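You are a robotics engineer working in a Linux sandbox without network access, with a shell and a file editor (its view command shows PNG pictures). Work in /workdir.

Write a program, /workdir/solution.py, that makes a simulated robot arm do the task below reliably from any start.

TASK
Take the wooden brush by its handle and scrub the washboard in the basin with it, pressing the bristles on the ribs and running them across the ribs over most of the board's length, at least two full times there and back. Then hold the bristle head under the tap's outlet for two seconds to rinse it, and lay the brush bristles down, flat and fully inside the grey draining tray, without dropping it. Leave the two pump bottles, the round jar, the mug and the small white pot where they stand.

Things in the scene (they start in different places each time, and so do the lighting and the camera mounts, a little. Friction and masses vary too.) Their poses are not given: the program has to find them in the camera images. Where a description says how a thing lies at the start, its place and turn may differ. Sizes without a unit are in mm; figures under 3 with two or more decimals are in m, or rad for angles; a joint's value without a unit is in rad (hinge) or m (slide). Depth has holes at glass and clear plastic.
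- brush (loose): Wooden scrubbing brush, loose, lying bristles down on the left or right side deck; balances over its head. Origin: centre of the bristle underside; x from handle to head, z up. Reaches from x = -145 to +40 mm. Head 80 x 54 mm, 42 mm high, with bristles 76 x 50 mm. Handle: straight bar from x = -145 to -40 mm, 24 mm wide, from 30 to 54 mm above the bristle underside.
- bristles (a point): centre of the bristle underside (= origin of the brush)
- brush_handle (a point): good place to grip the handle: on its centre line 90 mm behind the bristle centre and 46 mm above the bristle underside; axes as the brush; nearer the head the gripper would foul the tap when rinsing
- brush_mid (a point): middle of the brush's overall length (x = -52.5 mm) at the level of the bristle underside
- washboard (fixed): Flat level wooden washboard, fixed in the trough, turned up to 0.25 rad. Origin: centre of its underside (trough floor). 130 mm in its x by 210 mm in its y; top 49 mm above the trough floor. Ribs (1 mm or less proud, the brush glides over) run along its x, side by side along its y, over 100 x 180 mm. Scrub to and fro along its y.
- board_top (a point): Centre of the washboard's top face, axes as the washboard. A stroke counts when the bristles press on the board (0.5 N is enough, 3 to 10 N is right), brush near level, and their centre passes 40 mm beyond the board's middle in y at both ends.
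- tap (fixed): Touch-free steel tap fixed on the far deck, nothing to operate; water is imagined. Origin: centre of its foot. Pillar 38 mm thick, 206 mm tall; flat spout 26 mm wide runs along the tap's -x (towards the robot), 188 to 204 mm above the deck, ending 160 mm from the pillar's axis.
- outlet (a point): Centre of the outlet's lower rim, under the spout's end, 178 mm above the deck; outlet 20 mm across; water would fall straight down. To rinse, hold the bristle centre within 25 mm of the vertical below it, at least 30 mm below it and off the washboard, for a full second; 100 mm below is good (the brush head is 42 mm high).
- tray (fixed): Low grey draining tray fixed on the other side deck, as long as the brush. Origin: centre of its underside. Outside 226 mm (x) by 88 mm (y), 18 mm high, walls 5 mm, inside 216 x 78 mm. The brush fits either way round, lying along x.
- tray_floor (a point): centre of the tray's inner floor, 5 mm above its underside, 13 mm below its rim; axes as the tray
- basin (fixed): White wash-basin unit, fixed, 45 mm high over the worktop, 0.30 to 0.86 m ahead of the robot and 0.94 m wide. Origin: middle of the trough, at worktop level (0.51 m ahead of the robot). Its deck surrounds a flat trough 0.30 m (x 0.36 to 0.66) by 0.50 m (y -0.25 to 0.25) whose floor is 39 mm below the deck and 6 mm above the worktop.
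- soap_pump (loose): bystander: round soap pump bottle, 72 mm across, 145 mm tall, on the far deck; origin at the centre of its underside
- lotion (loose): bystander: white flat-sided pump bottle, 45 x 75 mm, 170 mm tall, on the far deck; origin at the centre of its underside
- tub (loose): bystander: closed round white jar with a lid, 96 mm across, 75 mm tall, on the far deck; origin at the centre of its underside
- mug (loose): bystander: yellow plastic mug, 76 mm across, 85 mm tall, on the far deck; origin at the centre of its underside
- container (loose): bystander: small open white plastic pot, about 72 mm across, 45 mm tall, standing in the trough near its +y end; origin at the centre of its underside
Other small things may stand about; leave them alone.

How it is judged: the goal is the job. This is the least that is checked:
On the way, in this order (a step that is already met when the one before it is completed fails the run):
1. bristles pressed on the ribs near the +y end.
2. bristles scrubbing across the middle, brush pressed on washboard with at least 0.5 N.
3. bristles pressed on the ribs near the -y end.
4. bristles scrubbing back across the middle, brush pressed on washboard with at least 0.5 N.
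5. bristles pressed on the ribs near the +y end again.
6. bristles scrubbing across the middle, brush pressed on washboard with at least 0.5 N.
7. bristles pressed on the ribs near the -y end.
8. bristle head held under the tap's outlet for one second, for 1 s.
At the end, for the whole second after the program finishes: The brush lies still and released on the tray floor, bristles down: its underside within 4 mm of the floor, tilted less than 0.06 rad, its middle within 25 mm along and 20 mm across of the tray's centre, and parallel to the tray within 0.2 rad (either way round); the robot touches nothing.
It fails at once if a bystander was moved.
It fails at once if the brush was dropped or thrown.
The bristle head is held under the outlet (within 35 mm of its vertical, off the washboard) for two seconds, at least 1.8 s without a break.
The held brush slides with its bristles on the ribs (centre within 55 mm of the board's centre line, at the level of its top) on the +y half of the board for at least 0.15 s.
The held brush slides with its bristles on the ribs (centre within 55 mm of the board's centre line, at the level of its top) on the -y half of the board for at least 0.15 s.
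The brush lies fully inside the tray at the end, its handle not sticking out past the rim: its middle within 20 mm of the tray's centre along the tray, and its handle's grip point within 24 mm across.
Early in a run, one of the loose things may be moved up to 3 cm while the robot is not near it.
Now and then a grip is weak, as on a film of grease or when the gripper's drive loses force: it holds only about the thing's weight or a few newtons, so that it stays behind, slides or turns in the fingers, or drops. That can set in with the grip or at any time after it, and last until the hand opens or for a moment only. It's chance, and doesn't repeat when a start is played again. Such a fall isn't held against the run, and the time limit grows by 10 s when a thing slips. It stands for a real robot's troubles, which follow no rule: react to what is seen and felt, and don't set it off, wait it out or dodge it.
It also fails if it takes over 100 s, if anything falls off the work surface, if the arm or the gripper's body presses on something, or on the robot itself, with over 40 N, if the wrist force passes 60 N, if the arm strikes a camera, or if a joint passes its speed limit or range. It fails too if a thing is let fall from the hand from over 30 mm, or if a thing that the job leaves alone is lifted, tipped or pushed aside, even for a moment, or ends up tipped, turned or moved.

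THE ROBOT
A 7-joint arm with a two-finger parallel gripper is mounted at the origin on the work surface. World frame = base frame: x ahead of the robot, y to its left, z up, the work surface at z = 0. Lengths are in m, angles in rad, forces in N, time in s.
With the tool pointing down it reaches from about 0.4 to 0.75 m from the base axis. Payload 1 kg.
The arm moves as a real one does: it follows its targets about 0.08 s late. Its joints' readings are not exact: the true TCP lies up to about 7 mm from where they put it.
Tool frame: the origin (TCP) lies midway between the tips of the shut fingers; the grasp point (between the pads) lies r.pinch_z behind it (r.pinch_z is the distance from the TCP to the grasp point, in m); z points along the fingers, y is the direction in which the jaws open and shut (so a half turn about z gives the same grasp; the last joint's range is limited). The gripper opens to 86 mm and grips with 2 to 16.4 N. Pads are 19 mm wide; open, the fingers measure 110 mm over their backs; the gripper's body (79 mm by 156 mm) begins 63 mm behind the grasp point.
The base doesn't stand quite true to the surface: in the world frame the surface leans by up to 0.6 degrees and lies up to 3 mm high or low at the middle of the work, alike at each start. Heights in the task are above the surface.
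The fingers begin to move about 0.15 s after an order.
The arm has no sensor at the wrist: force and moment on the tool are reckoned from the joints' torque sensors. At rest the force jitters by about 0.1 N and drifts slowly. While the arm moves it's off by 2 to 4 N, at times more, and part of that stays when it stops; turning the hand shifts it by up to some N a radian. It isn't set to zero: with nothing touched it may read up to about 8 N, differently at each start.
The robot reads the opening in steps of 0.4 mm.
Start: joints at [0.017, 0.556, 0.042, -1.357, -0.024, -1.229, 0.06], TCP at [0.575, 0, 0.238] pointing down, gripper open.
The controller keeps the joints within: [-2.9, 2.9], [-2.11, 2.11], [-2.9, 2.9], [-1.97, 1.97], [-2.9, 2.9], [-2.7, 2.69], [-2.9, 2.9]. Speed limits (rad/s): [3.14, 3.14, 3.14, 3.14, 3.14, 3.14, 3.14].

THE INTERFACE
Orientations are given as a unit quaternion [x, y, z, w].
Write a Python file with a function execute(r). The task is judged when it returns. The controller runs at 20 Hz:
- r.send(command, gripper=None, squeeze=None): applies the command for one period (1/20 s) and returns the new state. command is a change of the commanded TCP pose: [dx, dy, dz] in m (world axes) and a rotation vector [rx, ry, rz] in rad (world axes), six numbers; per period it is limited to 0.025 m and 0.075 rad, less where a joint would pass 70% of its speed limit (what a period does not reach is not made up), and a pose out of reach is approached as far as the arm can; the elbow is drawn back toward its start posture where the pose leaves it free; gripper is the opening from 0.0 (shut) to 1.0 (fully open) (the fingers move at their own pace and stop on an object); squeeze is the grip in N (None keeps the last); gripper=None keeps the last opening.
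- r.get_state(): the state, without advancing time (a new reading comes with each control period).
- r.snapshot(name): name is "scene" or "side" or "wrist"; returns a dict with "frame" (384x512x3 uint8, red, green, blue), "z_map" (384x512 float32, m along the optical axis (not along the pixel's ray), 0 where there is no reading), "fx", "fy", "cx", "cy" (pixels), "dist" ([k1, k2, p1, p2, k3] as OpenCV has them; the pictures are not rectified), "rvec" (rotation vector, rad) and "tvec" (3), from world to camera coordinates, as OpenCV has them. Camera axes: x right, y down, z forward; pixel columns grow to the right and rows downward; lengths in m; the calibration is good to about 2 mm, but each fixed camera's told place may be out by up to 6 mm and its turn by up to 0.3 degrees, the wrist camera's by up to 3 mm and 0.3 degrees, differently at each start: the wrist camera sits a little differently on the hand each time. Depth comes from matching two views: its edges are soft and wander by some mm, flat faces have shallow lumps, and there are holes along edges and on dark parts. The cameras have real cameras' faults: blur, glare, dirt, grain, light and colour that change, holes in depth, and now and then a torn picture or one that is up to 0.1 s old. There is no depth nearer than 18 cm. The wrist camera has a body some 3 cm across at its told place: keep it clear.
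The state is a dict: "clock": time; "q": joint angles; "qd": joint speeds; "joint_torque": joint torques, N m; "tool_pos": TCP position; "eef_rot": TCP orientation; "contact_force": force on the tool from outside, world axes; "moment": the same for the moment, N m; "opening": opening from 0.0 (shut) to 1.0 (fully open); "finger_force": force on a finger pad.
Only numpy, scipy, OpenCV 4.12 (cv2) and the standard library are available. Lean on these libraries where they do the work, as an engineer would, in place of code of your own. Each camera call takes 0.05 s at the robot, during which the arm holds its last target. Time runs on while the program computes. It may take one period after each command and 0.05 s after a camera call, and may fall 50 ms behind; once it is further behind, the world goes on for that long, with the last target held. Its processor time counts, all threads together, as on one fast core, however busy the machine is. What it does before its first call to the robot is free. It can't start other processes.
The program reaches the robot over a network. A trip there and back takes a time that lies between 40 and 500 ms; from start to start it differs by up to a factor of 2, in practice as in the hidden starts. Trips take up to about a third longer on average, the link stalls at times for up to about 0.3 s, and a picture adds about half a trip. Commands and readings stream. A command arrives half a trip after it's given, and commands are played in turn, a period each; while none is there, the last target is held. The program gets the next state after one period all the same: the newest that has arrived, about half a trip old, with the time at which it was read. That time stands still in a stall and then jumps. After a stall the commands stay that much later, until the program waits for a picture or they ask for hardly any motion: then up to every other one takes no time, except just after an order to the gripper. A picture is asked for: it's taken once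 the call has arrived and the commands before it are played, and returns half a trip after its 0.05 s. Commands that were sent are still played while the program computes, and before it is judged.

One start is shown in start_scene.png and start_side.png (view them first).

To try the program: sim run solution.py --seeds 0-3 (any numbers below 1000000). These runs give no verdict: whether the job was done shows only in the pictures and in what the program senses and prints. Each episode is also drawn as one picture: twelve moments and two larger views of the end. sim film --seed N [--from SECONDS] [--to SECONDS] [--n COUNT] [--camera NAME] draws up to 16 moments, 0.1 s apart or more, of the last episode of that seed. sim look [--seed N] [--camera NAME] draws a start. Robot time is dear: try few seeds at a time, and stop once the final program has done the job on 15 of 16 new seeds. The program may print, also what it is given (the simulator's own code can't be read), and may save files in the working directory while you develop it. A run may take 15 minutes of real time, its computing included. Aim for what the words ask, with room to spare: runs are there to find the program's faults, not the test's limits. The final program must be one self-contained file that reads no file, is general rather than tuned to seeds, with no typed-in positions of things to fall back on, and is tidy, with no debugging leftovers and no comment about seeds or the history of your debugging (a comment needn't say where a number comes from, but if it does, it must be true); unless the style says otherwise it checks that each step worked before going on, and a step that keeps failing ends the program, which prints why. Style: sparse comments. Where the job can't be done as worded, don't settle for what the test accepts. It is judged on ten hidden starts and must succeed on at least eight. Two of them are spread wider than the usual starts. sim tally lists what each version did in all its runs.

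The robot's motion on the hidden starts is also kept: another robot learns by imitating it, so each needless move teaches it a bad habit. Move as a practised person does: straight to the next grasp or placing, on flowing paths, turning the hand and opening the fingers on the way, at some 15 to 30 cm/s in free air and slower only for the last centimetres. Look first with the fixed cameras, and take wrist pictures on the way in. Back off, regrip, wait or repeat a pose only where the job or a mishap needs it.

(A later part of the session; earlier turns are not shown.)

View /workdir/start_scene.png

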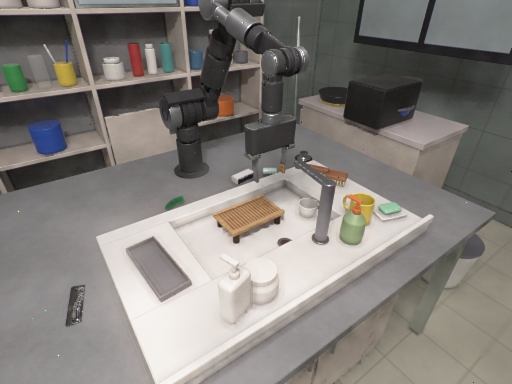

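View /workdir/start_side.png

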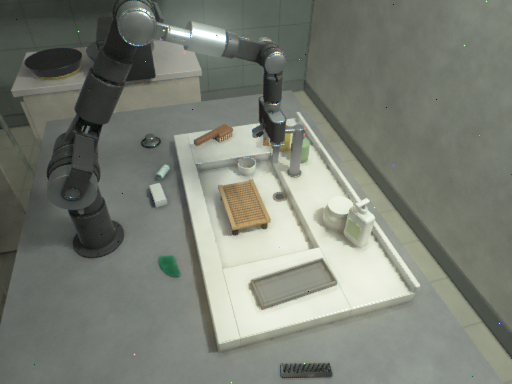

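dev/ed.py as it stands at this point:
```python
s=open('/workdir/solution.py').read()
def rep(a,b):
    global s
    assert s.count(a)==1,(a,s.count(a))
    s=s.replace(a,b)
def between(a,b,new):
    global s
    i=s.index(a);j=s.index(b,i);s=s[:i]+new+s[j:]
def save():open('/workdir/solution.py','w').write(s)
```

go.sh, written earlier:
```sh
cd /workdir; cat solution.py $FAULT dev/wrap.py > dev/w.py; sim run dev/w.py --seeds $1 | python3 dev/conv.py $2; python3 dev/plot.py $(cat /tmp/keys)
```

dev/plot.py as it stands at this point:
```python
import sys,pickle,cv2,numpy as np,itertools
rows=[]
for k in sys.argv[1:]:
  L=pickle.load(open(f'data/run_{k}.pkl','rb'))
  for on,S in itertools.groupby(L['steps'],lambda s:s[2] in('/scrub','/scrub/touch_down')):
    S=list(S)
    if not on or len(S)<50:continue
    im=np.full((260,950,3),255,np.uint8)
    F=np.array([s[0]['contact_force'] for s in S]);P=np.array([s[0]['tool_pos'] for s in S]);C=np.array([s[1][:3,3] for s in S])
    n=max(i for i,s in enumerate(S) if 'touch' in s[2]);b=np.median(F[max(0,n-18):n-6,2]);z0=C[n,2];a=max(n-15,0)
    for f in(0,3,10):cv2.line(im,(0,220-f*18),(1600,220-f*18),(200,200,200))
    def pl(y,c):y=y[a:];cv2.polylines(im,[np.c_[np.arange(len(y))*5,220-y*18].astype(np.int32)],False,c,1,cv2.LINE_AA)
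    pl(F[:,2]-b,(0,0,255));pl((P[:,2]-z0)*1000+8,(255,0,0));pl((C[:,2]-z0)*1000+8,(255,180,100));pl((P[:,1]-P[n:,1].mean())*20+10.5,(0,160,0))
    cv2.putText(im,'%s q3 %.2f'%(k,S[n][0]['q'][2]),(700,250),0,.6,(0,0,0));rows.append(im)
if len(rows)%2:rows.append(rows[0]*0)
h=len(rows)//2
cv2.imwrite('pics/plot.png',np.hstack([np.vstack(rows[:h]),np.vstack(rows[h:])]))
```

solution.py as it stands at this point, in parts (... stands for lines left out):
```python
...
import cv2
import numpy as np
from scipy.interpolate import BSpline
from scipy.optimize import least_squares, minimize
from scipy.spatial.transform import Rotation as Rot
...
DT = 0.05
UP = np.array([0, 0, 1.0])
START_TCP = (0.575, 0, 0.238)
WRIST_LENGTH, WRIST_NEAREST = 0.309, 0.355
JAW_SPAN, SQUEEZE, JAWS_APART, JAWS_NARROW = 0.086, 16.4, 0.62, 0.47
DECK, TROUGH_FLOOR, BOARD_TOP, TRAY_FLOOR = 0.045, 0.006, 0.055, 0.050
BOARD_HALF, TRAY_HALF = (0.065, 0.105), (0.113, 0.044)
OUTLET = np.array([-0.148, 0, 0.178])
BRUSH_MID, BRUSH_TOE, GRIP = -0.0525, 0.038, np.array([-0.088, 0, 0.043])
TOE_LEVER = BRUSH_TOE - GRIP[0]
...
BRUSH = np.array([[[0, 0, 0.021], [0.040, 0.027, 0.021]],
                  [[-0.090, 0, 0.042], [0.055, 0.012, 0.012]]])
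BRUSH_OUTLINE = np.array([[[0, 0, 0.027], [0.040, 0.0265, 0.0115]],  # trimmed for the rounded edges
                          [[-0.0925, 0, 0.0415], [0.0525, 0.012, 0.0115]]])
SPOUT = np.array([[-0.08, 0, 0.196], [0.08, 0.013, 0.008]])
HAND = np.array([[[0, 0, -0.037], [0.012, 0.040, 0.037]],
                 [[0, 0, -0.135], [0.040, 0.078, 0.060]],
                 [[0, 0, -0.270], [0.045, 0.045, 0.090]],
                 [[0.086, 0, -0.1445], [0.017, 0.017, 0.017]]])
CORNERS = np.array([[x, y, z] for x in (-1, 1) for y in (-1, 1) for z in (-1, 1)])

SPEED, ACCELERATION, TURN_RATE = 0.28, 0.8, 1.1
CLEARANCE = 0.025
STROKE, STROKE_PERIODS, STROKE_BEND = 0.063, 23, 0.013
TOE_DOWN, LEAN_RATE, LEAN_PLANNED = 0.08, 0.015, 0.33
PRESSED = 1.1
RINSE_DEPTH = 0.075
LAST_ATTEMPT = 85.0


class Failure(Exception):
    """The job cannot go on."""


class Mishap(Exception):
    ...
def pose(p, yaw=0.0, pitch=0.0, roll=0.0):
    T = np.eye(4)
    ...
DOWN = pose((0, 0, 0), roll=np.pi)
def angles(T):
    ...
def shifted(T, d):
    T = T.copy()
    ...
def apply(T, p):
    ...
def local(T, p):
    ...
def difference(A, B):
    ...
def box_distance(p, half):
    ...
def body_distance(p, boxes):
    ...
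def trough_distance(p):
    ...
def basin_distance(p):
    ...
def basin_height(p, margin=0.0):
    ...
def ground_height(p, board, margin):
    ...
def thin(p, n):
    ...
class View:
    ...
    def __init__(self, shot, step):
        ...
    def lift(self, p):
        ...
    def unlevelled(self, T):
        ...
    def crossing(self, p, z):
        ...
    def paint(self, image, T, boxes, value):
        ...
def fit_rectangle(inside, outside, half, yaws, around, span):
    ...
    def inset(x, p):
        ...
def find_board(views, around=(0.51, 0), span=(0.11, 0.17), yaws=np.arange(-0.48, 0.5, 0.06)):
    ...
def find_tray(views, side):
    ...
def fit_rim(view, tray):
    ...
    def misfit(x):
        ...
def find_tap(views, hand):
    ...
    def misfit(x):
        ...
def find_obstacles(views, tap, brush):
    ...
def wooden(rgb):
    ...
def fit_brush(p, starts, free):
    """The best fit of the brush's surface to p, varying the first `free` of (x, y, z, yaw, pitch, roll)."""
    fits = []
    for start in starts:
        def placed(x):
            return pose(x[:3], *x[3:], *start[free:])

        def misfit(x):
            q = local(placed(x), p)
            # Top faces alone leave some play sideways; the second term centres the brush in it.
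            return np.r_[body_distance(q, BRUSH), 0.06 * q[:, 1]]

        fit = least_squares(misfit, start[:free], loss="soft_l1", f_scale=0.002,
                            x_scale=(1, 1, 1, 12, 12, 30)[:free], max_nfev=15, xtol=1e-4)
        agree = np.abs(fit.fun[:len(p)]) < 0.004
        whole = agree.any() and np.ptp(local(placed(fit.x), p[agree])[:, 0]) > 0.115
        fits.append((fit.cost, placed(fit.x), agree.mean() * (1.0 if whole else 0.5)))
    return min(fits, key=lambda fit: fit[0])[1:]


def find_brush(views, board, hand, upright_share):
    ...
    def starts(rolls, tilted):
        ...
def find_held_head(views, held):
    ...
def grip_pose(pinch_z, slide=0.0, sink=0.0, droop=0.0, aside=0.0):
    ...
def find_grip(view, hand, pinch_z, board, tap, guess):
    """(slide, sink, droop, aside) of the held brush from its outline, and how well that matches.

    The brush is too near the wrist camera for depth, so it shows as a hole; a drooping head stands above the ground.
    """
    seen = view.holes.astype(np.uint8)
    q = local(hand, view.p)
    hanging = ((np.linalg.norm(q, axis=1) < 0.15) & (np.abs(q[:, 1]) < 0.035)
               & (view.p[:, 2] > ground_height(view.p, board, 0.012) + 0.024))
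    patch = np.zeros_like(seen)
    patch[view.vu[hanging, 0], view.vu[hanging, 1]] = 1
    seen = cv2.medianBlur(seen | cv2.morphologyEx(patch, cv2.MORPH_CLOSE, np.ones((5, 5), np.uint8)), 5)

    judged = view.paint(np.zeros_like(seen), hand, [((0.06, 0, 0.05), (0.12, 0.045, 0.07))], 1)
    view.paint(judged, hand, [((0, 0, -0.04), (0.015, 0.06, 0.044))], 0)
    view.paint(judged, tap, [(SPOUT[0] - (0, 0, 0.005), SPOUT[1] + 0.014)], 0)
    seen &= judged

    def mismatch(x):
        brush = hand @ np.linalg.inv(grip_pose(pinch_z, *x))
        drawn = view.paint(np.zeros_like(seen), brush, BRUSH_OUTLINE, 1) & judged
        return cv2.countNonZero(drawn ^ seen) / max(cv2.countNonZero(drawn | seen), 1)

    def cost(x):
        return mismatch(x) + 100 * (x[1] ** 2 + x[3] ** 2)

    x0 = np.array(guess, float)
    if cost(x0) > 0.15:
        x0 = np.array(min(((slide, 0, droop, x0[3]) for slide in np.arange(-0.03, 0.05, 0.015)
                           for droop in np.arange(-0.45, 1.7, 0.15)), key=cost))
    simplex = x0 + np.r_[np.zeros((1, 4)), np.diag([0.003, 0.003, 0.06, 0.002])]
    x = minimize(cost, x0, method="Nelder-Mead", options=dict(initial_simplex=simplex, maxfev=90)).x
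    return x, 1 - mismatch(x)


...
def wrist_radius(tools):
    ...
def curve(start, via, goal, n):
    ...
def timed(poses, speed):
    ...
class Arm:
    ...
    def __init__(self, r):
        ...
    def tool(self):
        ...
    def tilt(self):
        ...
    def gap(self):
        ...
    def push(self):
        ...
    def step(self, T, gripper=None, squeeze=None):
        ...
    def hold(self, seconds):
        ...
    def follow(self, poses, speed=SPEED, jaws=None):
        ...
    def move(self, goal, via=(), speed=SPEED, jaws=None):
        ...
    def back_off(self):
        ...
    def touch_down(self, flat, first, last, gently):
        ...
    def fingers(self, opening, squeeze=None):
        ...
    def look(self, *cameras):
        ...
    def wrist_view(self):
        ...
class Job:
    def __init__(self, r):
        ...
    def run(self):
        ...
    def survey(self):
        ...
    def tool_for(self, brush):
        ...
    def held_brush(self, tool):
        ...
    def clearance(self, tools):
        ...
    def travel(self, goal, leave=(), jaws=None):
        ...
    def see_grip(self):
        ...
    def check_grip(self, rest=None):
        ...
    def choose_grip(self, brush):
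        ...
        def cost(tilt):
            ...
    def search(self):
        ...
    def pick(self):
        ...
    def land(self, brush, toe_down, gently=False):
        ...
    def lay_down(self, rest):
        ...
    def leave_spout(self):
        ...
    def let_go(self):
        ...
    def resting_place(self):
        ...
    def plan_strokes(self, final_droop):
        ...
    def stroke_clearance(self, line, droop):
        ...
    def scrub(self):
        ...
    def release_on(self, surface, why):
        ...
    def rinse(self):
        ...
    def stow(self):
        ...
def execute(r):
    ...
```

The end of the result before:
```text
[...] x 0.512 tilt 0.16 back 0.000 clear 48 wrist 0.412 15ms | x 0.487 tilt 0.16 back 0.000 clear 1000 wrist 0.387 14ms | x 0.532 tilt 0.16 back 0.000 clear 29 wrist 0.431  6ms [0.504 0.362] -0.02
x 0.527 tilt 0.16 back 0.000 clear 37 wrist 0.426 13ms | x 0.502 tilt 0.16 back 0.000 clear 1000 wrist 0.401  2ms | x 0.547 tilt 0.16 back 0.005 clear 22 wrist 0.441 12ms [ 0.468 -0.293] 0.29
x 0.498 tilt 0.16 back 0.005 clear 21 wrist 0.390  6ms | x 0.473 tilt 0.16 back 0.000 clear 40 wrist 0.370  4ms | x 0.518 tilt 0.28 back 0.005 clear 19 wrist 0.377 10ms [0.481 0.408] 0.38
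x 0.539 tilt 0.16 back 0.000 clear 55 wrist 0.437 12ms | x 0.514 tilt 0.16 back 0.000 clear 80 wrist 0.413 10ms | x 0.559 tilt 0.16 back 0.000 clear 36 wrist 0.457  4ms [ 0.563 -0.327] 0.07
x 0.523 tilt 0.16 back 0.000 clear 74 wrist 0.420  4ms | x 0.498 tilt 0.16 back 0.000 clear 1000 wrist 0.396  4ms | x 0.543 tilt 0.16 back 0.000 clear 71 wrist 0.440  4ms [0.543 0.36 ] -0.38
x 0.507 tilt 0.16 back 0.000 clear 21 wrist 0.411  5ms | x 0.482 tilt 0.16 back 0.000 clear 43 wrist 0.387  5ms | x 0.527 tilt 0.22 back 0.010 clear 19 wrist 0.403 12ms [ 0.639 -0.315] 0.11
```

```bash
cd /workdir; python3 - <<'E'
import sys;sys.path.insert(0,'dev')
from ed import *
rep('''        agree = np.abs(fit.fun[:len(p)]) < 0.004
        whole = agree.any() and np.ptp(local(placed(fit.x), p[agree])[:, 0]) > 0.115
        fits.append((fit.cost, placed(fit.x), agree.mean() * (1.0 if whole else 0.5)))
''','''        brush, agree = placed(fit.x), np.abs(fit.fun[:len(p)]) < 0.004
        whole = agree.any() and np.ptp(local(brush, p[agree])[:, 0]) > 0.115
        # In doubt the handle is taken to point at the robot, which spares a half turn of the hand.
        fits.append((fit.cost * (1.0 if brush[0, 0] > 0 else 1.4), brush, agree.mean() * (1.0 if whole else 0.5)))
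''')
save()
E
sed -n '/^class Arm/,$p' solution.py; sed -i 's/^PLANS=.*/PLANS={"all":[("\/scrub\/travel",22,"weak"),("\/scrub",50,"drop")]}/' dev/f1.py; FAULT=dev/f1.py bash dev/go.sh 5,12
```

```text
class Arm:
    """Keeps track of the commanded tool pose and watches grip and force at every step."""

    def __init__(self, r):
        self.r = r
        self.state = r.get_state()
        self.command = shifted(DOWN, START_TCP)
        self.rest_force = np.array(self.state["contact_force"])
        self.holding = False

    @property
    def tool(self):
        T = np.eye(4)
        T[:3, :3] = Rot.from_quat(np.array(self.state["eef_rot"])).as_matrix()
        T[:3, 3] = self.state["tool_pos"]
        return T

    @property
    def tilt(self):
        """How far the hand is told to lean back, away from the brush head."""
        return -angles(self.command @ DOWN)[1]

    @property
    def gap(self):
        return self.state["opening"] * JAW_SPAN

    @property
    def push(self):
        return self.state["contact_force"][2]

    def step(self, T, gripper=None, squeeze=None):
        self.state = self.r.send(difference(self.command, T), gripper=gripper, squeeze=squeeze)
        self.command = T
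        if self.holding and self.gap < 0.018:
            self.holding = False
            raise Mishap("the brush has left the fingers")

    def hold(self, seconds):
        for _ in range(round(seconds / DT)):
            self.step(self.command)

    def follow(self, poses, speed=SPEED, jaws=None):
        path = list(timed(poses, speed))
        for i, T in enumerate(path):
            self.step(T, jaws if i >= len(path) // 2 else None)
            if np.linalg.norm(self.state["contact_force"] - self.rest_force) > 22:
                self.back_off()
                raise Mishap("the hand ran into something")

    def move(self, goal, via=(), speed=SPEED, jaws=None):
        self.follow(curve(self.command, via, goal, 80), speed, jaws)

    def back_off(self):
        for T in timed(curve(self.command, (), shifted(self.tool, UP * 0.01), 20), SPEED):
            self.step(T)

    def touch_down(self, flat, first, last, gently):
        """Creep down from `first` to `last` above the pose `flat` until contact is felt.

        Returns the force read in free air, or None.
        """
        at_rest, start = self.push, shifted(flat, UP * first)
        self.move(start, [start[:3, 3] + UP * 0.7 * (self.command[2, 3] - start[2, 3])], speed=0.2)
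        readings = []
        while (height := self.command[2, 3] - flat[2, 3]) > last:
            self.step(shifted(self.command, -UP * DT * (0.005 if gently and height < 0.005 else 0.014)))
            readings.append(self.push)
            free = (at_rest + np.median(readings[:14])) / 2
            if self.tool[2, 3] < start[2, 3] and min(readings[-2:]) > free + 1.8:
                return free
        return None

    def fingers(self, opening, squeeze=None):
        """Order the fingers, and wait until they squeeze the handle, have shut, or have let go of it."""
        self.step(self.command, opening, squeeze)
        for _ in range(40):
            self.step(self.command)
            if opening > 0 and self.gap > 0.03:
                break
            if opening == 0 and (self.gap < 0.012 or (self.gap < 0.031 and self.state["finger_force"] > 3)):
                break

    def look(self, *cameras):
        views = []
        for camera in cameras:
            for _ in range(4):
                view = View(self.r.snapshot(camera), 2 if camera == "wrist" else 1)
                if view.usable:
                    break
            else:
                raise Failure(f"the {camera} camera does not show the basin")
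            views.append(view)
        self.state = self.r.get_state()
        return views

    def wrist_view(self):
        self.hold(0.15)
        view, = self.look("wrist")
        # What the controller could not reach is not made up, so the command may have fallen short.
        if np.linalg.norm(difference(self.command, self.tool) * (1, 1, 1, 0.15, 0.15, 0.15)) > 0.006:
            self.hold(0.4)
            self.command = self.tool
            view, = self.look("wrist")
        return view


# ---------------------------------------------------------------- the job

class Job:
    def __init__(self, r):
        self.arm = Arm(r)
        self.pinch_z = r.pinch_z
        self.grip = np.zeros(4)  # slide, sink, droop, aside: see grip_pose
        self.brush = None  # where it was last seen or let go
        self.passes, self.bound_for = 0, 0  # pressed passes over the board, and the end the next one leads to
        self.steps = [self.scrub, self.rinse, self.stow]

    def run(self):
        self.survey()
        for _ in range(8):
            try:
                if self.passes >= 4 and self.steps[0] == self.scrub:
                    self.steps.pop(0)
                self.pick()
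                while self.steps:
                    self.steps[0]()
                    self.steps.pop(0)
                return
            except Mishap as mishap:
                why = str(mishap)
                print(f"{self.arm.state['clock']:.1f} s: {why}")
                self.let_go()
            if self.arm.state["clock"] > LAST_ATTEMPT:
                break
        raise Failure(f"too many mishaps, last of all: {why}")

    def survey(self):
        for _ in range(4):
            views = self.arm.look("scene", "side")
            self.board, board = find_board(views)
            self.tap, tap = find_tap(views, self.arm.tool)
            self.brush, brush = find_brush(views, self.board, self.arm.tool, 0)
            self.tray, tray = find_tray(views, -np.sign(self.brush[1, 3])) if brush else (None, 0)
            found = {"washboard": board > 0.5, "tap": tap > 0.6, "brush": brush > 0.25, "tray": tray > 0.15}
            if all(found.values()):
                self.obstacles = find_obstacles(views, self.tap, self.brush)
                self.brush_side = np.sign(self.brush[1, 3])
                return
        raise Failure("cannot find the " + ", ".join(name for name in found if not found[name]))

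    def tool_for(self, brush):
        return brush @ grip_pose(self.pinch_z, *self.grip)

    def held_brush(self, tool):
        return tool @ np.linalg.inv(grip_pose(self.pinch_z, *self.grip))

    def clearance(self, tools):
        to_brush = self.held_brush(np.eye(4))
        gaps = []
        for tool in tools:
            near = self.obstacles[np.linalg.norm(self.obstacles[:, :2] - tool[:2, 3], axis=1) < 0.19]
            gap = body_distance(local(tool, near), HAND).min(initial=1)
            if self.arm.holding:
                gap = min(gap, body_distance(local(tool @ to_brush, near), BRUSH).min(initial=1))
            gaps.append(gap)
        return np.array(gaps)

    def travel(self, goal, leave=(), jaws=None):
        """Move to goal on the most direct arc that keeps clear of the tap and the bystanders."""
        start = self.arm.command
        first = [start[:3, 3] + d for d in leave]
        a, b = (first or [start[:3, 3]])[-1], goal[:3, 3]
        best = None
        for back, rise in ((0, 0), (0.025, 0), (0, 0.03), (0.05, 0), (0.03, 0.03), (0.08, 0), (0.06, 0.06),
                           (0.12, 0), (0.12, 0.08), (0.17, 0.03)):
            via = first + [a + w * (b - a) + (-back, 0, rise) for w in (0.25, 0.75)]
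            tools = curve(start, via, goal, 20)
            gaps = self.clearance(tools)
            s = np.linspace(0, 1, 20) * np.linalg.norm(np.diff(tools[:, :3, 3], axis=0), axis=1).sum()
            wanted = np.minimum(CLEARANCE, np.minimum(gaps[0] + 0.1 * s, gaps[-1] + 0.1 * s[::-1]))
            lack = (wanted - gaps).max()
            cost = lack + 0.06 * (back + rise) + 0.5 * max(WRIST_NEAREST - wrist_radius(tools).min(), 0)
            if best is None or cost < best[0]:
                best = cost, via
            if lack < 0.003:
                break
        self.arm.move(goal, best[1], jaws=jaws)

    def see_grip(self):
        """Measure how the brush sits in the fingers. Returns the view, and whether it sits as it should."""
        for _ in range(3):
            view = self.arm.wrist_view()
            grip, match = find_grip(view, self.arm.tool, self.pinch_z, self.board, self.tap, self.grip)
            if match > 0.8:
                break
        slide, sink, droop, _ = grip
        firm = match > 0.6 and abs(slide) < 0.016 and abs(sink) < 0.011 and -0.2 < droop - self.grip[2] < 0.16
        if match <= 0.5:
            self.arm.hold(1.0)  # long enough for the fingers to shut if the brush is gone
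            raise Failure("something is between the fingers, but it does not look like the brush")
        self.grip = grip
        if firm and abs(sink) < 0.005:
            self.grip[1] = 0.0
        return view, firm

    def check_grip(self, rest=None):
        view, firm = self.see_grip()
        if not firm:
            self.lay_down(self.resting_place() if rest is None else rest)
            raise Mishap("the brush has slipped in the fingers")
        return view

    def choose_grip(self, brush):
        """Tilt the hand back to allow for its lean in scrubbing, as far as the tap demands and the reach permits."""
        wish = 0.0
        if self.steps[0] == self.scrub:
            self.grip = np.zeros(4)
            wish = next((t for t in (0.16, 0.22) if self.plan_strokes(t - LEAN_PLANNED)[1] <= 0.01), 0.28)
            handles = apply(self.board, self.plan_strokes(wish - LEAN_PLANNED)[0] + GRIP)
            spare = np.linalg.norm(handles[:, :2], axis=1).min() - WRIST_NEAREST
            wish = min(wish, TOE_DOWN + spare / WRIST_LENGTH)

        def cost(tilt):
            grasp = brush @ grip_pose(self.pinch_z, droop=tilt)
            ways = [shifted(grasp, d * w) for d in (-grasp[:3, 2], UP) for w in (0.0, 0.035, 0.07)]
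            return (max(0.015 - self.clearance(ways).min(), 0) + max(WRIST_NEAREST - 0.01 - wrist_radius(grasp), 0)
                    + 0.01 * abs(tilt - wish))

        self.grip = np.array([0, 0, min(wish + np.arange(-3, 6) * 0.08, key=cost) if cost(wish) else wish, 0])
        return self.tool_for(brush)

    def search(self):
        """Lift the hand out of the way and find a dropped brush with the fixed cameras."""
        arm = self.arm
        for _ in range(2):
            x, y, z = arm.command[:3, 3]
            out_of_sight = shifted(DOWN, (max(x - 0.05, 0.42), y, min(z + 0.09, 0.3)))
            self.travel(out_of_sight, [UP * 0.02])
            arm.hold(0.15)
            brush, share = find_brush(arm.look("scene", "side"), self.board, arm.tool, 0.6)
            if share > 0.3 and abs(brush[2, 0]) > 0.7:
                raise Failure("the brush has landed on its end and cannot be gripped bristles down")
            if share > 0.3:
                self.brush = brush
                return
        raise Failure("cannot find the brush")

    def pick(self):
        arm = self.arm
        for _ in range(3):
            if self.brush is None:
                self.search()
            expected = pose(self.brush[:3, 3], angles(self.brush)[0])
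            grasp = self.choose_grip(expected)
            above = shifted(grasp, -grasp[:3, 2] * 0.07)
            # Straight up first: the fingers may stand beside the spout or astride the handle.
            far = np.linalg.norm(difference(arm.command, above)[:2]) > 0.04
            self.travel(above, [UP * 0.015, UP * 0.045] if far else [])
            view = arm.wrist_view()
            brush, share = find_brush([view], self.board, arm.tool, 0.93)
            self.brush = view.unlevelled(brush) if share > 0.7 else None
            if share > 0.7 and np.linalg.norm(difference(expected, brush) * (1, 1, 0, 0, 0, 0.06)) < 0.06:
                break
        else:
            raise Failure("cannot find the brush")
        if brush[2, 2] < 0.7:
            raise Failure("the brush has fallen over and cannot be gripped bristles down")

        rest = self.brush
        grasp = self.choose_grip(rest)
        cramped = rest[2, 3] < DECK - 0.012
        if cramped:
            arm.step(arm.command, JAWS_NARROW)
        arm.move(grasp, [grasp[:3, 3] - grasp[:3, 2] * 0.045], speed=0.06 if cramped else 0.16)
        arm.fingers(0.0, SQUEEZE)
        if not 0.018 < arm.gap < 0.031:
            raise Mishap("the fingers have missed the handle")
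        arm.holding = True
        lifted = pose((*rest[:2, 3], max(rest[2, 3], DECK) + 0.035), angles(rest)[0])
        arm.move(self.tool_for(lifted), [grasp[:3, 3] + UP * 0.025], speed=0.2)
        self.check_grip(rest)
        self.brush = None

    def land(self, brush, toe_down, gently=False):
        """Touch down toe first, so that the grip's give takes up the overshoot."""
        self.grip[2] -= toe_down
        return self.arm.touch_down(self.tool_for(brush), toe_down * TOE_LEVER + 0.006, -0.008, gently)

    def lay_down(self, rest):
        """Set the brush flat at `rest` and open the fingers; a drooping one lands on its toe and swivels flat."""
        arm = self.arm
        droop = self.grip[2]
        tilt = np.clip(arm.tilt, -0.2, 0.3)
        if droop > tilt + 0.15:
            toe = np.array([BRUSH_TOE, 0, 0])
            arc = np.array([rest @ pose(toe, pitch=d - tilt) @ pose(-toe) @ grip_pose(self.pinch_z, *self.grip[:2], d)
                            for d in np.linspace(droop, tilt, 40)])
            if np.linalg.norm(difference(arm.command, arc[0])[:2]) > 0.06:
                high = shifted(arc[0], UP * 0.02)
                self.travel(high, [UP * max(high[2, 3] - arm.command[2, 3], 0.0)])
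            near = shifted(arc[0], UP * 0.01)
            arm.move(near, [near[:3, 3] + UP * 0.7 * (arm.command[2, 3] - near[2, 3])], speed=0.15)
            self.brush = rest
            arm.step(arm.command, squeeze=8.0)
            arm.follow(np.r_[curve(near, (), arc[0], 6)[:-1], arc], speed=0.1)
        else:
            self.grip[2] = max(droop, -0.2)  # a brush tipped further up settles flat as the fingers open
            if np.linalg.norm(difference(arm.command, self.tool_for(rest))[:2]) > 0.08:
                self.travel(shifted(self.tool_for(rest), UP * 0.04))
            self.land(rest, 0.035)
        self.brush = rest
        arm.holding = False
        arm.fingers(JAWS_APART)

    def leave_spout(self):
        """Back away from the spout if it hides the brush from the wrist camera."""
        x, y, _ = local(self.tap, self.held_brush(self.arm.command)[:3, 3]) - OUTLET
        if abs(y) < 0.06 and x > -0.07:
            self.arm.move(shifted(self.arm.command, -self.tap[:3, 0] * (x + 0.07)))

    def let_go(self):
        """After a mishap: have the hand open and empty."""
        arm = self.arm
        if arm.holding:
            try:
                self.leave_spout()
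                self.see_grip()
                self.lay_down(self.resting_place())
            except Mishap as mishap:
                if arm.holding:
                    raise Failure(f"cannot set the brush down: {mishap}")
        if arm.gap < 0.03:
            arm.fingers(JAWS_APART)

    def resting_place(self):
        """The board, or for a dangling brush, which needs more room, the deck it came from."""
        if self.grip[2] > 0.8:
            return pose((0.54, 0.355 * self.brush_side, DECK))
        back = self.plan_strokes(min(self.grip[2], self.arm.tilt) - 0.04)[1]
        return self.board @ pose((-min(back, 0.025), 0, 0))

    def plan_strokes(self, final_droop):
        """Bristle places along a stroke from +y to -y in the board's frame, and their offset from the spout.

        The stroke bends a little toward constant reach, because the arm's height wavers when its shoulder reverses.
        """
        y = STROKE * np.cos(np.linspace(0, np.pi, STROKE_PERIODS + 1))
        reach = np.linalg.norm(apply(self.board, np.c_[0 * y + GRIP[0], y, 0 * y])[:, :2], axis=1)
        bend = (reach.max() + reach.min()) / 2 - reach
        bend *= min(1, STROKE_BEND / bend.max())
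        for back in np.arange(0, 0.036, 0.005):
            line = np.c_[np.maximum(bend - back, -0.035), y, 0 * y]
            if self.stroke_clearance(line, final_droop) > 0.018:
                break
        return line, back

    def stroke_clearance(self, line, droop):
        grip = grip_pose(self.pinch_z, *self.grip[:2], droop)
        return self.clearance([self.board @ pose(p) @ grip for p in line[[0, 6, 9, 12, 15, 18, -1]]]).min()

    def scrub(self):
        arm = self.arm
        line, _ = self.plan_strokes(self.grip[2] - LEAN_PLANNED)
        self.bound_for = self.bound_for or -int(self.brush_side)
        side = -self.bound_for
        self.travel(self.tool_for(self.board @ pose(line[::side][0] + UP * 0.035, pitch=TOE_DOWN)), [UP * 0.012])
        view = self.check_grip()
        board, fill = find_board([view], self.board[:3, 3], (0.012, 0.012), [angles(self.board)[0]])
        if fill < 0.1 or np.linalg.norm(difference(self.board, board) * (1, 1, 0, 0, 0, 0.2)) > 0.022:
            board = self.board
        board = view.unlevelled(board)

        free = self.land(board @ pose(line[::side][0]), TOE_DOWN, gently=True)
        if free is None:
            self.release_on(board, "the bristles do not press on the board")
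        height = self.held_brush(arm.command)[2, 3] - board[2, 3]
        forces, crossed, planned = [], False, 6 - self.passes
        early = np.diff(np.minimum(np.linspace(0, 1 / 0.45, STROKE_PERIODS + 1), 1))
        for stroke in range(1, 11):
            # Joint friction holds the hand low one way and high the other: lean in as it comes back up.
            low = arm.command[2, 3] - arm.tool[2, 3] if stroke > 1 else -0.001
            catch_up = np.clip(1.3 * low + 0.003, 0.001, 0.008) / TOE_LEVER
            for p, share in zip(line[::side][1:], early):
                forces.append(arm.push - free)
                force = np.mean(forces[-3:])
                ahead = self.bound_for * local(board, self.held_brush(arm.tool)[:3, 3])[1]
                crossed = (crossed and ahead > -0.03) or (force > PRESSED and abs(ahead) < 0.015)
                if crossed and force > PRESSED and ahead > 0.046:
                    self.passes, self.bound_for, crossed = self.passes + 1, -self.bound_for, False
                # The wrist leans into the brush; the pads' friction turns that into a steady few newtons.
                self.grip[2] -= (LEAN_RATE + 0.012 * np.clip(2 - force, 0, 2)) * DT + share * catch_up
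                height += (0.0008 * np.clip(force - 4.5, 0, 3) - (0.001 if height > 0.005 else 0.0002)) * DT
                arm.step(self.tool_for(board @ pose(p + UP * height)))
            side = -side
            spent = self.grip[2] < -0.36 or self.stroke_clearance(line, self.grip[2] - 0.04) < 0.012
            if self.passes >= 4 and (stroke >= planned or spent):
                return
            if arm.state["finger_force"] < 0.6 * SQUEEZE or (stroke > 1 and np.percentile(forces[-40:], 85) < 1.7):
                self.release_on(board, "the grip is too weak to press with")
            if spent:
                break
        self.release_on(board, "the bristles do not stay on the ribs")

    def release_on(self, surface, why):
        """Give up the grip on a brush whose bristles are already at the surface."""
        held = self.held_brush(self.arm.command)
        self.brush = pose((*held[:2, 3], surface[2, 3]), angles(held)[0])
        self.arm.holding = False
        raise Mishap(why)

    def rinse(self):
        arm = self.arm
        outlet = apply(self.tap, OUTLET)
        yaw = (angles(self.board)[0] + angles(self.tray)[0]) / 2
        # The hand must not lean toward the spout, even if that tips the brush up a little.
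        goal = self.tool_for(pose(outlet - UP * RINSE_DEPTH, yaw, min(self.grip[2] + 0.08, 0)))
        self.travel(goal, [UP * 0.01, UP * max(goal[2, 3] - arm.command[2, 3] - 0.01, 0.02)])
        for _ in range(40):
            if np.linalg.norm(self.held_brush(arm.tool)[:2, 3] - outlet[:2]) < 0.01:
                break
            arm.hold(DT)
        else:
            raise Mishap("the bristles have not reached the outlet")
        since = arm.state["clock"]
        while arm.state["clock"] < since + 1.2:
            arm.hold(DT)
        views = arm.look("scene", "side")
        held = self.held_brush(arm.tool)
        head = find_held_head(views, held)
        # A bystander may have been moved since the first look.
        self.obstacles = find_obstacles(views, self.tap, held)
        while arm.state["clock"] < since + 2.1:
            arm.hold(DT)
        if head is None or np.linalg.norm(head - held[:3, 3]) > 0.025:
            self.leave_spout()
            self.check_grip()

    def stow(self):
        arm = self.arm
        in_tray = pose((-BRUSH_MID, 0, 0))
        goal = self.tool_for(self.tray @ in_tray)
        aside = np.clip(arm.command[1, 3] - goal[1, 3], -0.045, 0.045)
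        # Level until clear of the spout, and high enough for a dangling brush to pass over the deck.
        self.travel(shifted(goal, (0, aside, 0.125)), [(0, -aside, 0.003)])
        view, _ = self.see_grip()
        for _ in range(3):
            tray, share = fit_rim(view, self.tray)
            if share > 0.6:
                self.tray = tray
                break
            view = arm.wrist_view()
        else:
            print("the tray's rim is not seen from the wrist; going by the fixed cameras")
        self.lay_down(view.unlevelled(self.tray) @ in_tray)

        arm.move(shifted(arm.command, UP * 0.08))
        for _ in range(2):
            view = arm.wrist_view()
            brush, share = find_brush([view], self.board, arm.tool, 0.93)
            if share > 0.7:
                break
        else:
            raise Mishap("the brush is not seen in the tray")
        self.brush = brush
        tray, share = fit_rim(view, self.tray)
        lie = np.linalg.inv(tray if share > 0.6 else self.tray) @ brush
        along, across, height = apply(lie, (BRUSH_MID, 0, 0))
        if abs(along) > 0.016 or abs(across) > 0.014 or abs(height) > 0.005 or lie[2, 2] < np.cos(0.08):
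            raise Mishap("the brush does not lie flat in the tray")


def execute(r):
    try:
        Job(r).run()
        print("done")
    except Failure as failure:
        print("stopped:", failure)
seed 5: ran (14.12 s, 0.17 s of it while the program computed)
  {'wrist_N': 5.65, 'joint_speed': 0.47}
    log 306404
        0.5 find_board [471.4, -16.9, 55.0, 0.223, 0.0, 0.0] 0.95 (20 ms)
        0.5 find_tap [709.2, 64.5, 45.0, -0.133, 0.0, 0.0] 0.99 (4 ms)
        0.5 find_brush [400.2, 326.4, 42.4, 0.259, 0.0, 0.0] 0.80 (20 ms)
        0.5 find_tray [577.9, -314.7, 50.0, 0.218, 0.0, 0.0] 0.70 (32 ms)
        3.6 find_brush [402.0, 324.5, 44.9, 0.203, 0.0, 0.0] 1.00 (18 ms)
        6.3 find_grip [-0.0026, 0.002, 0.155, -0.0002] 0.99 (22 ms)
        8.4 find_grip [-0.0043, 0.0053, 1.4907, -0.0398] 0.63 (36 ms)
        8.9 find_grip [-0.0051, 0.0086, 1.4755, -0.04] 0.62 (51 ms)
        9.3 find_grip [-0.0037, 0.0105, 1.4605, -0.0415] 0.63 (38 ms)
       12.6 find_brush [407.2, 135.1, 41.5, 1.098, 1.507, 0.347] 0.84 (131 ms)
      end
    faults [('/scrub/travel', 22, 'weak'), ('/scrub', 50, 'drop')]
      fault weak /scrub/travel 7.3
    10.3 s: the brush has left the fingers
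    stopped: the brush has landed on its end and cannot be gripped bristles down
seed 12: stopped at 16.92 s: the arm or the gripper's body pressed on something with over 40 N (gripper body/arm wrist3 on brush_c2) (16.92 s, 0.28 s of it while the program computed)
  {'wrist_N': 45.58, 'joint_speed': 0.42}
    log 324967
        0.7 find_board [552.0, -4.598, 55.0, 0.238, 0.0, 0.0] 0.97 (23 ms)
        0.7 find_tap [770.8, 65.5, 45.0, 0.122, 0.0, 0.0] 0.98 (8 ms)
        0.7 find_brush [431.9, 348.4, 44.4, -0.032, 0.0, 0.0] 0.79 (20 ms)
        0.7 find_tray [577.9, -340.4, 50.0, 0.028, 0.0, 0.0] 0.94 (36 ms)
        3.8 find_brush [416.8, 353.0, 44.8, -0.061, 0.0, 0.0] 1.00 (27 ms)
        6.6 find_grip [-0.0013, 0.0029, 0.1364, -0.0007] 0.99 (27 ms)
        9.1 find_grip [0.0025, 0.001, 1.7082, -0.0028] 0.62 (40 ms)
        9.7 find_grip [-0.0228, -0.0005, 1.6549, -0.0026] 0.60 (50 ms)
       10.3 find_grip [0.0811, -0.001, 1.829, -0.0023] 0.72 (48 ms)
    faults [('/scrub/travel', 22, 'weak'), ('/scrub', 50, 'drop')]
      fault weak /scrub/travel 7.6
2 run
['film_60']
Traceback (most recent call last):
  File "/workdir/dev/plot.py", line 17, in <module>
    cv2.imwrite('pics/plot.png',np.hstack([np.vstack(rows[:h]),np.vstack(rows[h:])]))
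                                           ~~~~~~~~~^^^^^^^^^^
ValueError: need at least one array to concatenate
```

```bash
cd /workdir; python3 - <<'E'
import sys;sys.path.insert(0,'dev')
from ed import *
import ed
rep("def follow(self, poses, speed=SPEED, jaws=None):\n        path = list(timed(poses, speed))\n        for i, T in enumerate(path):\n            self.step(T, jaws if i >= len(path) // 2 else None)","def follow(self, poses, speed):\n        for T in timed(poses, speed):\n            self.step(T)")
rep("speed=SPEED, jaws=None):\n        self.follow(curve(self.command, via, goal, 80), speed, jaws)","speed=SPEED):\n        self.follow(curve(self.command, via, goal, 80), speed)")
rep("leave=(), jaws=None)","leave=())");rep("best[1], jaws=jaws)","best[1])")
rep('''    x = minimize(cost, x0, method="Nelder-Mead", options=dict(initial_simplex=simplex, maxfev=90)).x''','''    x = minimize(cost, x0, method="Nelder-Mead", bounds=[(-0.045, 0.055), (-0.03, 0.03), (-0.8, 1.62), (-0.01, 0.01)],
                 options=dict(initial_simplex=simplex, maxfev=90)).x''')
rep("np.arange(-0.45, 1.7, 0.15)","np.arange(-0.45, 1.6, 0.15)")
between("        for _ in range(3):\n            view = self.arm.wrist_view()","        self.grip = grip\n",'''        arm = self.arm
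        for _ in range(3):
            view = arm.wrist_view()
            grip, match = find_grip(view, arm.tool, self.pinch_z, self.board, self.tap, self.grip)
            slide, sink, droop, _ = grip
            if (droop > DANGLING or match < 0.6) and arm.command[2, 3] < HANGS_FREE - 0.025:
                arm.move(shifted(arm.command, UP * (HANGS_FREE - arm.command[2, 3])), speed=0.12)
            elif match > 0.8:
                break
        if match < 0.6:
            arm.hold(1.0)  # long enough for the fingers to shut if the brush is gone
            raise Failure("something is between the fingers, but it does not look like the brush")
        firm = abs(slide) < 0.016 and abs(sink) < 0.011 and -0.2 < droop - self.grip[2] < 0.16
''')
rep("if self.grip[2] > 0.8:","if self.grip[2] > DANGLING:")
rep("RINSE_DEPTH = 0.075\n","RINSE_DEPTH = 0.075\nDANGLING, HANGS_FREE = 0.8, 0.22  # droop of a brush that dangles, and the TCP height at which it clears the basin\n")
save()
E
sed -i 's/^if len(rows)%2/if not rows:sys.exit()\nif len(rows)%2/' dev/plot.py
FAULT=dev/f1.py bash dev/go.sh 12,9
```

```text
seed 12: ran (41.73 s, 0.09 s of it while the program computed)
  {'wrist_N': 6.1, 'joint_speed': 0.44}
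    log 324967
        0.7 find_board [552.0, -4.598, 55.0, 0.238, 0.0, 0.0] 0.97 (28 ms)
        0.7 find_tap [770.8, 65.5, 45.0, 0.122, 0.0, 0.0] 0.98 (4 ms)
        0.7 find_brush [431.9, 348.4, 44.4, -0.032, 0.0, 0.0] 0.79 (28 ms)
        0.7 find_tray [577.9, -340.4, 50.0, 0.028, 0.0, 0.0] 0.94 (32 ms)
        3.8 find_brush [416.5, 356.2, 44.9, -0.031, 0.0, 0.0] 1.00 (19 ms)
        6.5 find_grip [-0.001, 0.0011, 0.209, -0.0008] 0.99 (23 ms)
        9.1 find_grip [-0.0336, 0.0065, 1.6168, -0.0013] 0.38 (35 ms)
       10.7 find_grip [-0.0124, 0.0005, 1.4942, -0.0022] 0.79 (37 ms)
       11.3 find_grip [-0.0097, -0.0, 1.5065, -0.0025] 0.80 (34 ms)
       17.6 find_brush [541.0, 355.8, 44.8, -0.003, 0.0, 0.0] 1.00 (15 ms)
       20.3 find_grip [-0.0009, 0.0009, 0.1571, -0.0008] 0.99 (23 ms)
       22.5 find_grip [-0.0005, 0.002, 0.1445, -0.0022] 0.99 (20 ms)
       22.5 find_board [544.7, 0.857, 55.0, 0.226, 0.0, 0.0] 0.60 (24 ms)
       23.9 touch felt 10.8 cmd 4.9 free -2.771922527792975
            passes 5 grip [-0.001  0.    -0.157 -0.002]
       34.4 find_held_head [7.0, -4.6289, -2.8767] 0.00 (10 ms)
       36.7 find_grip [0.0028, 0.0028, -0.1481, -0.0017] 0.98 (19 ms)
       36.7 fit_rim [579.1, -333.2, 50.0, 0.025, 0.0, 0.0] 1.00 (8 ms)
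       38.4 touch felt 6.6 cmd 0.6 free -2.1778030938657507
       40.3 find_brush [632.6, -330.0, 49.9, 0.049, 0.0, 0.0] 1.00 (22 ms)
       40.3 fit_rim [580.4, -334.3, 50.0, 0.028, 0.0, 0.0] 1.00 (8 ms)
      end
    faults [('/scrub/travel', 22, 'weak'), ('/scrub', 50, 'drop')]
      fault weak /scrub/travel 7.6
    16.2 s: the brush has slipped in the fingers
      fault drop /scrub 24.7
    done
    lie [ 1.1  0.6 -0.1] passes 5
seed 9: ran (35.13 s, 0.35 s of it while the program computed)
  {'wrist_N': 8.44, 'joint_speed': 0.45}
    log 332982
        0.5 find_board [526.7, -71.1, 55.0, 0.098, 0.0, 0.0] 0.97 (20 ms)
        0.5 find_tap [769.3, -34.5, 45.0, -0.211, 0.0, 0.0] 0.99 (4 ms)
        0.5 find_brush [467.8, -292.8, 44.7, 0.285, 0.0, 0.0] 0.96 (20 ms)
        0.5 find_tray [550.2, 313.4, 50.0, 0.046, 0.0, 0.0] 0.35 (12 ms)
        3.4 find_brush [491.3, -282.3, 44.8, 0.303, 0.0, 0.0] 1.00 (22 ms)
        6.1 find_grip [-0.0021, 0.0015, 0.1601, 0.0002] 0.99 (21 ms)
        7.8 find_grip [0.0025, 0.0006, 0.5192, -0.0001] 0.99 (46 ms)
       12.3 find_brush [523.5, -69.5, 55.0, 0.098, 0.0, 0.0] 1.00 (32 ms)
       14.8 find_grip [-0.0022, 0.0019, 0.1673, 0.0003] 0.98 (31 ms)
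       16.3 find_grip [-0.0014, 0.0015, 0.1535, 0.001] 0.98 (24 ms)
       16.3 find_board [524.6, -44.8, 55.0, 0.092, 0.0, 0.0] 0.32 (24 ms)
       17.6 touch felt 11.6 cmd 7.0 free -2.579499916285445
            passes 5 grip [-0.001  0.    -0.163  0.001]
       27.9 find_held_head [-4.4851, 1.6001, -3.3787] 0.00 (6 ms)
       30.2 find_grip [-0.0036, 0.0023, -0.1271, 0.0021] 0.99 (19 ms)
       30.2 fit_rim [552.2, 311.5, 50.0, 0.049, 0.0, 0.0] 1.00 (8 ms)
       32.0 touch felt 5.2 cmd -0.8 free -2.689452748153688
       33.8 find_brush [607.2, 318.5, 49.8, 0.073, 0.0, 0.0] 1.00 (14 ms)
       33.8 fit_rim [552.4, 312.4, 50.0, 0.048, 0.0, 0.0] 1.00 (12 ms)
      end
    faults [('/scrub/travel', 22, 'weak'), ('/scrub', 50, 'drop')]
      fault weak /scrub/travel 7.1
    11.0 s: the brush has slipped in the fingers
      fault drop /scrub 19.8
    done
    lie [ 2.8  3.  -0.2] passes 5
2 run
['film_62']
```

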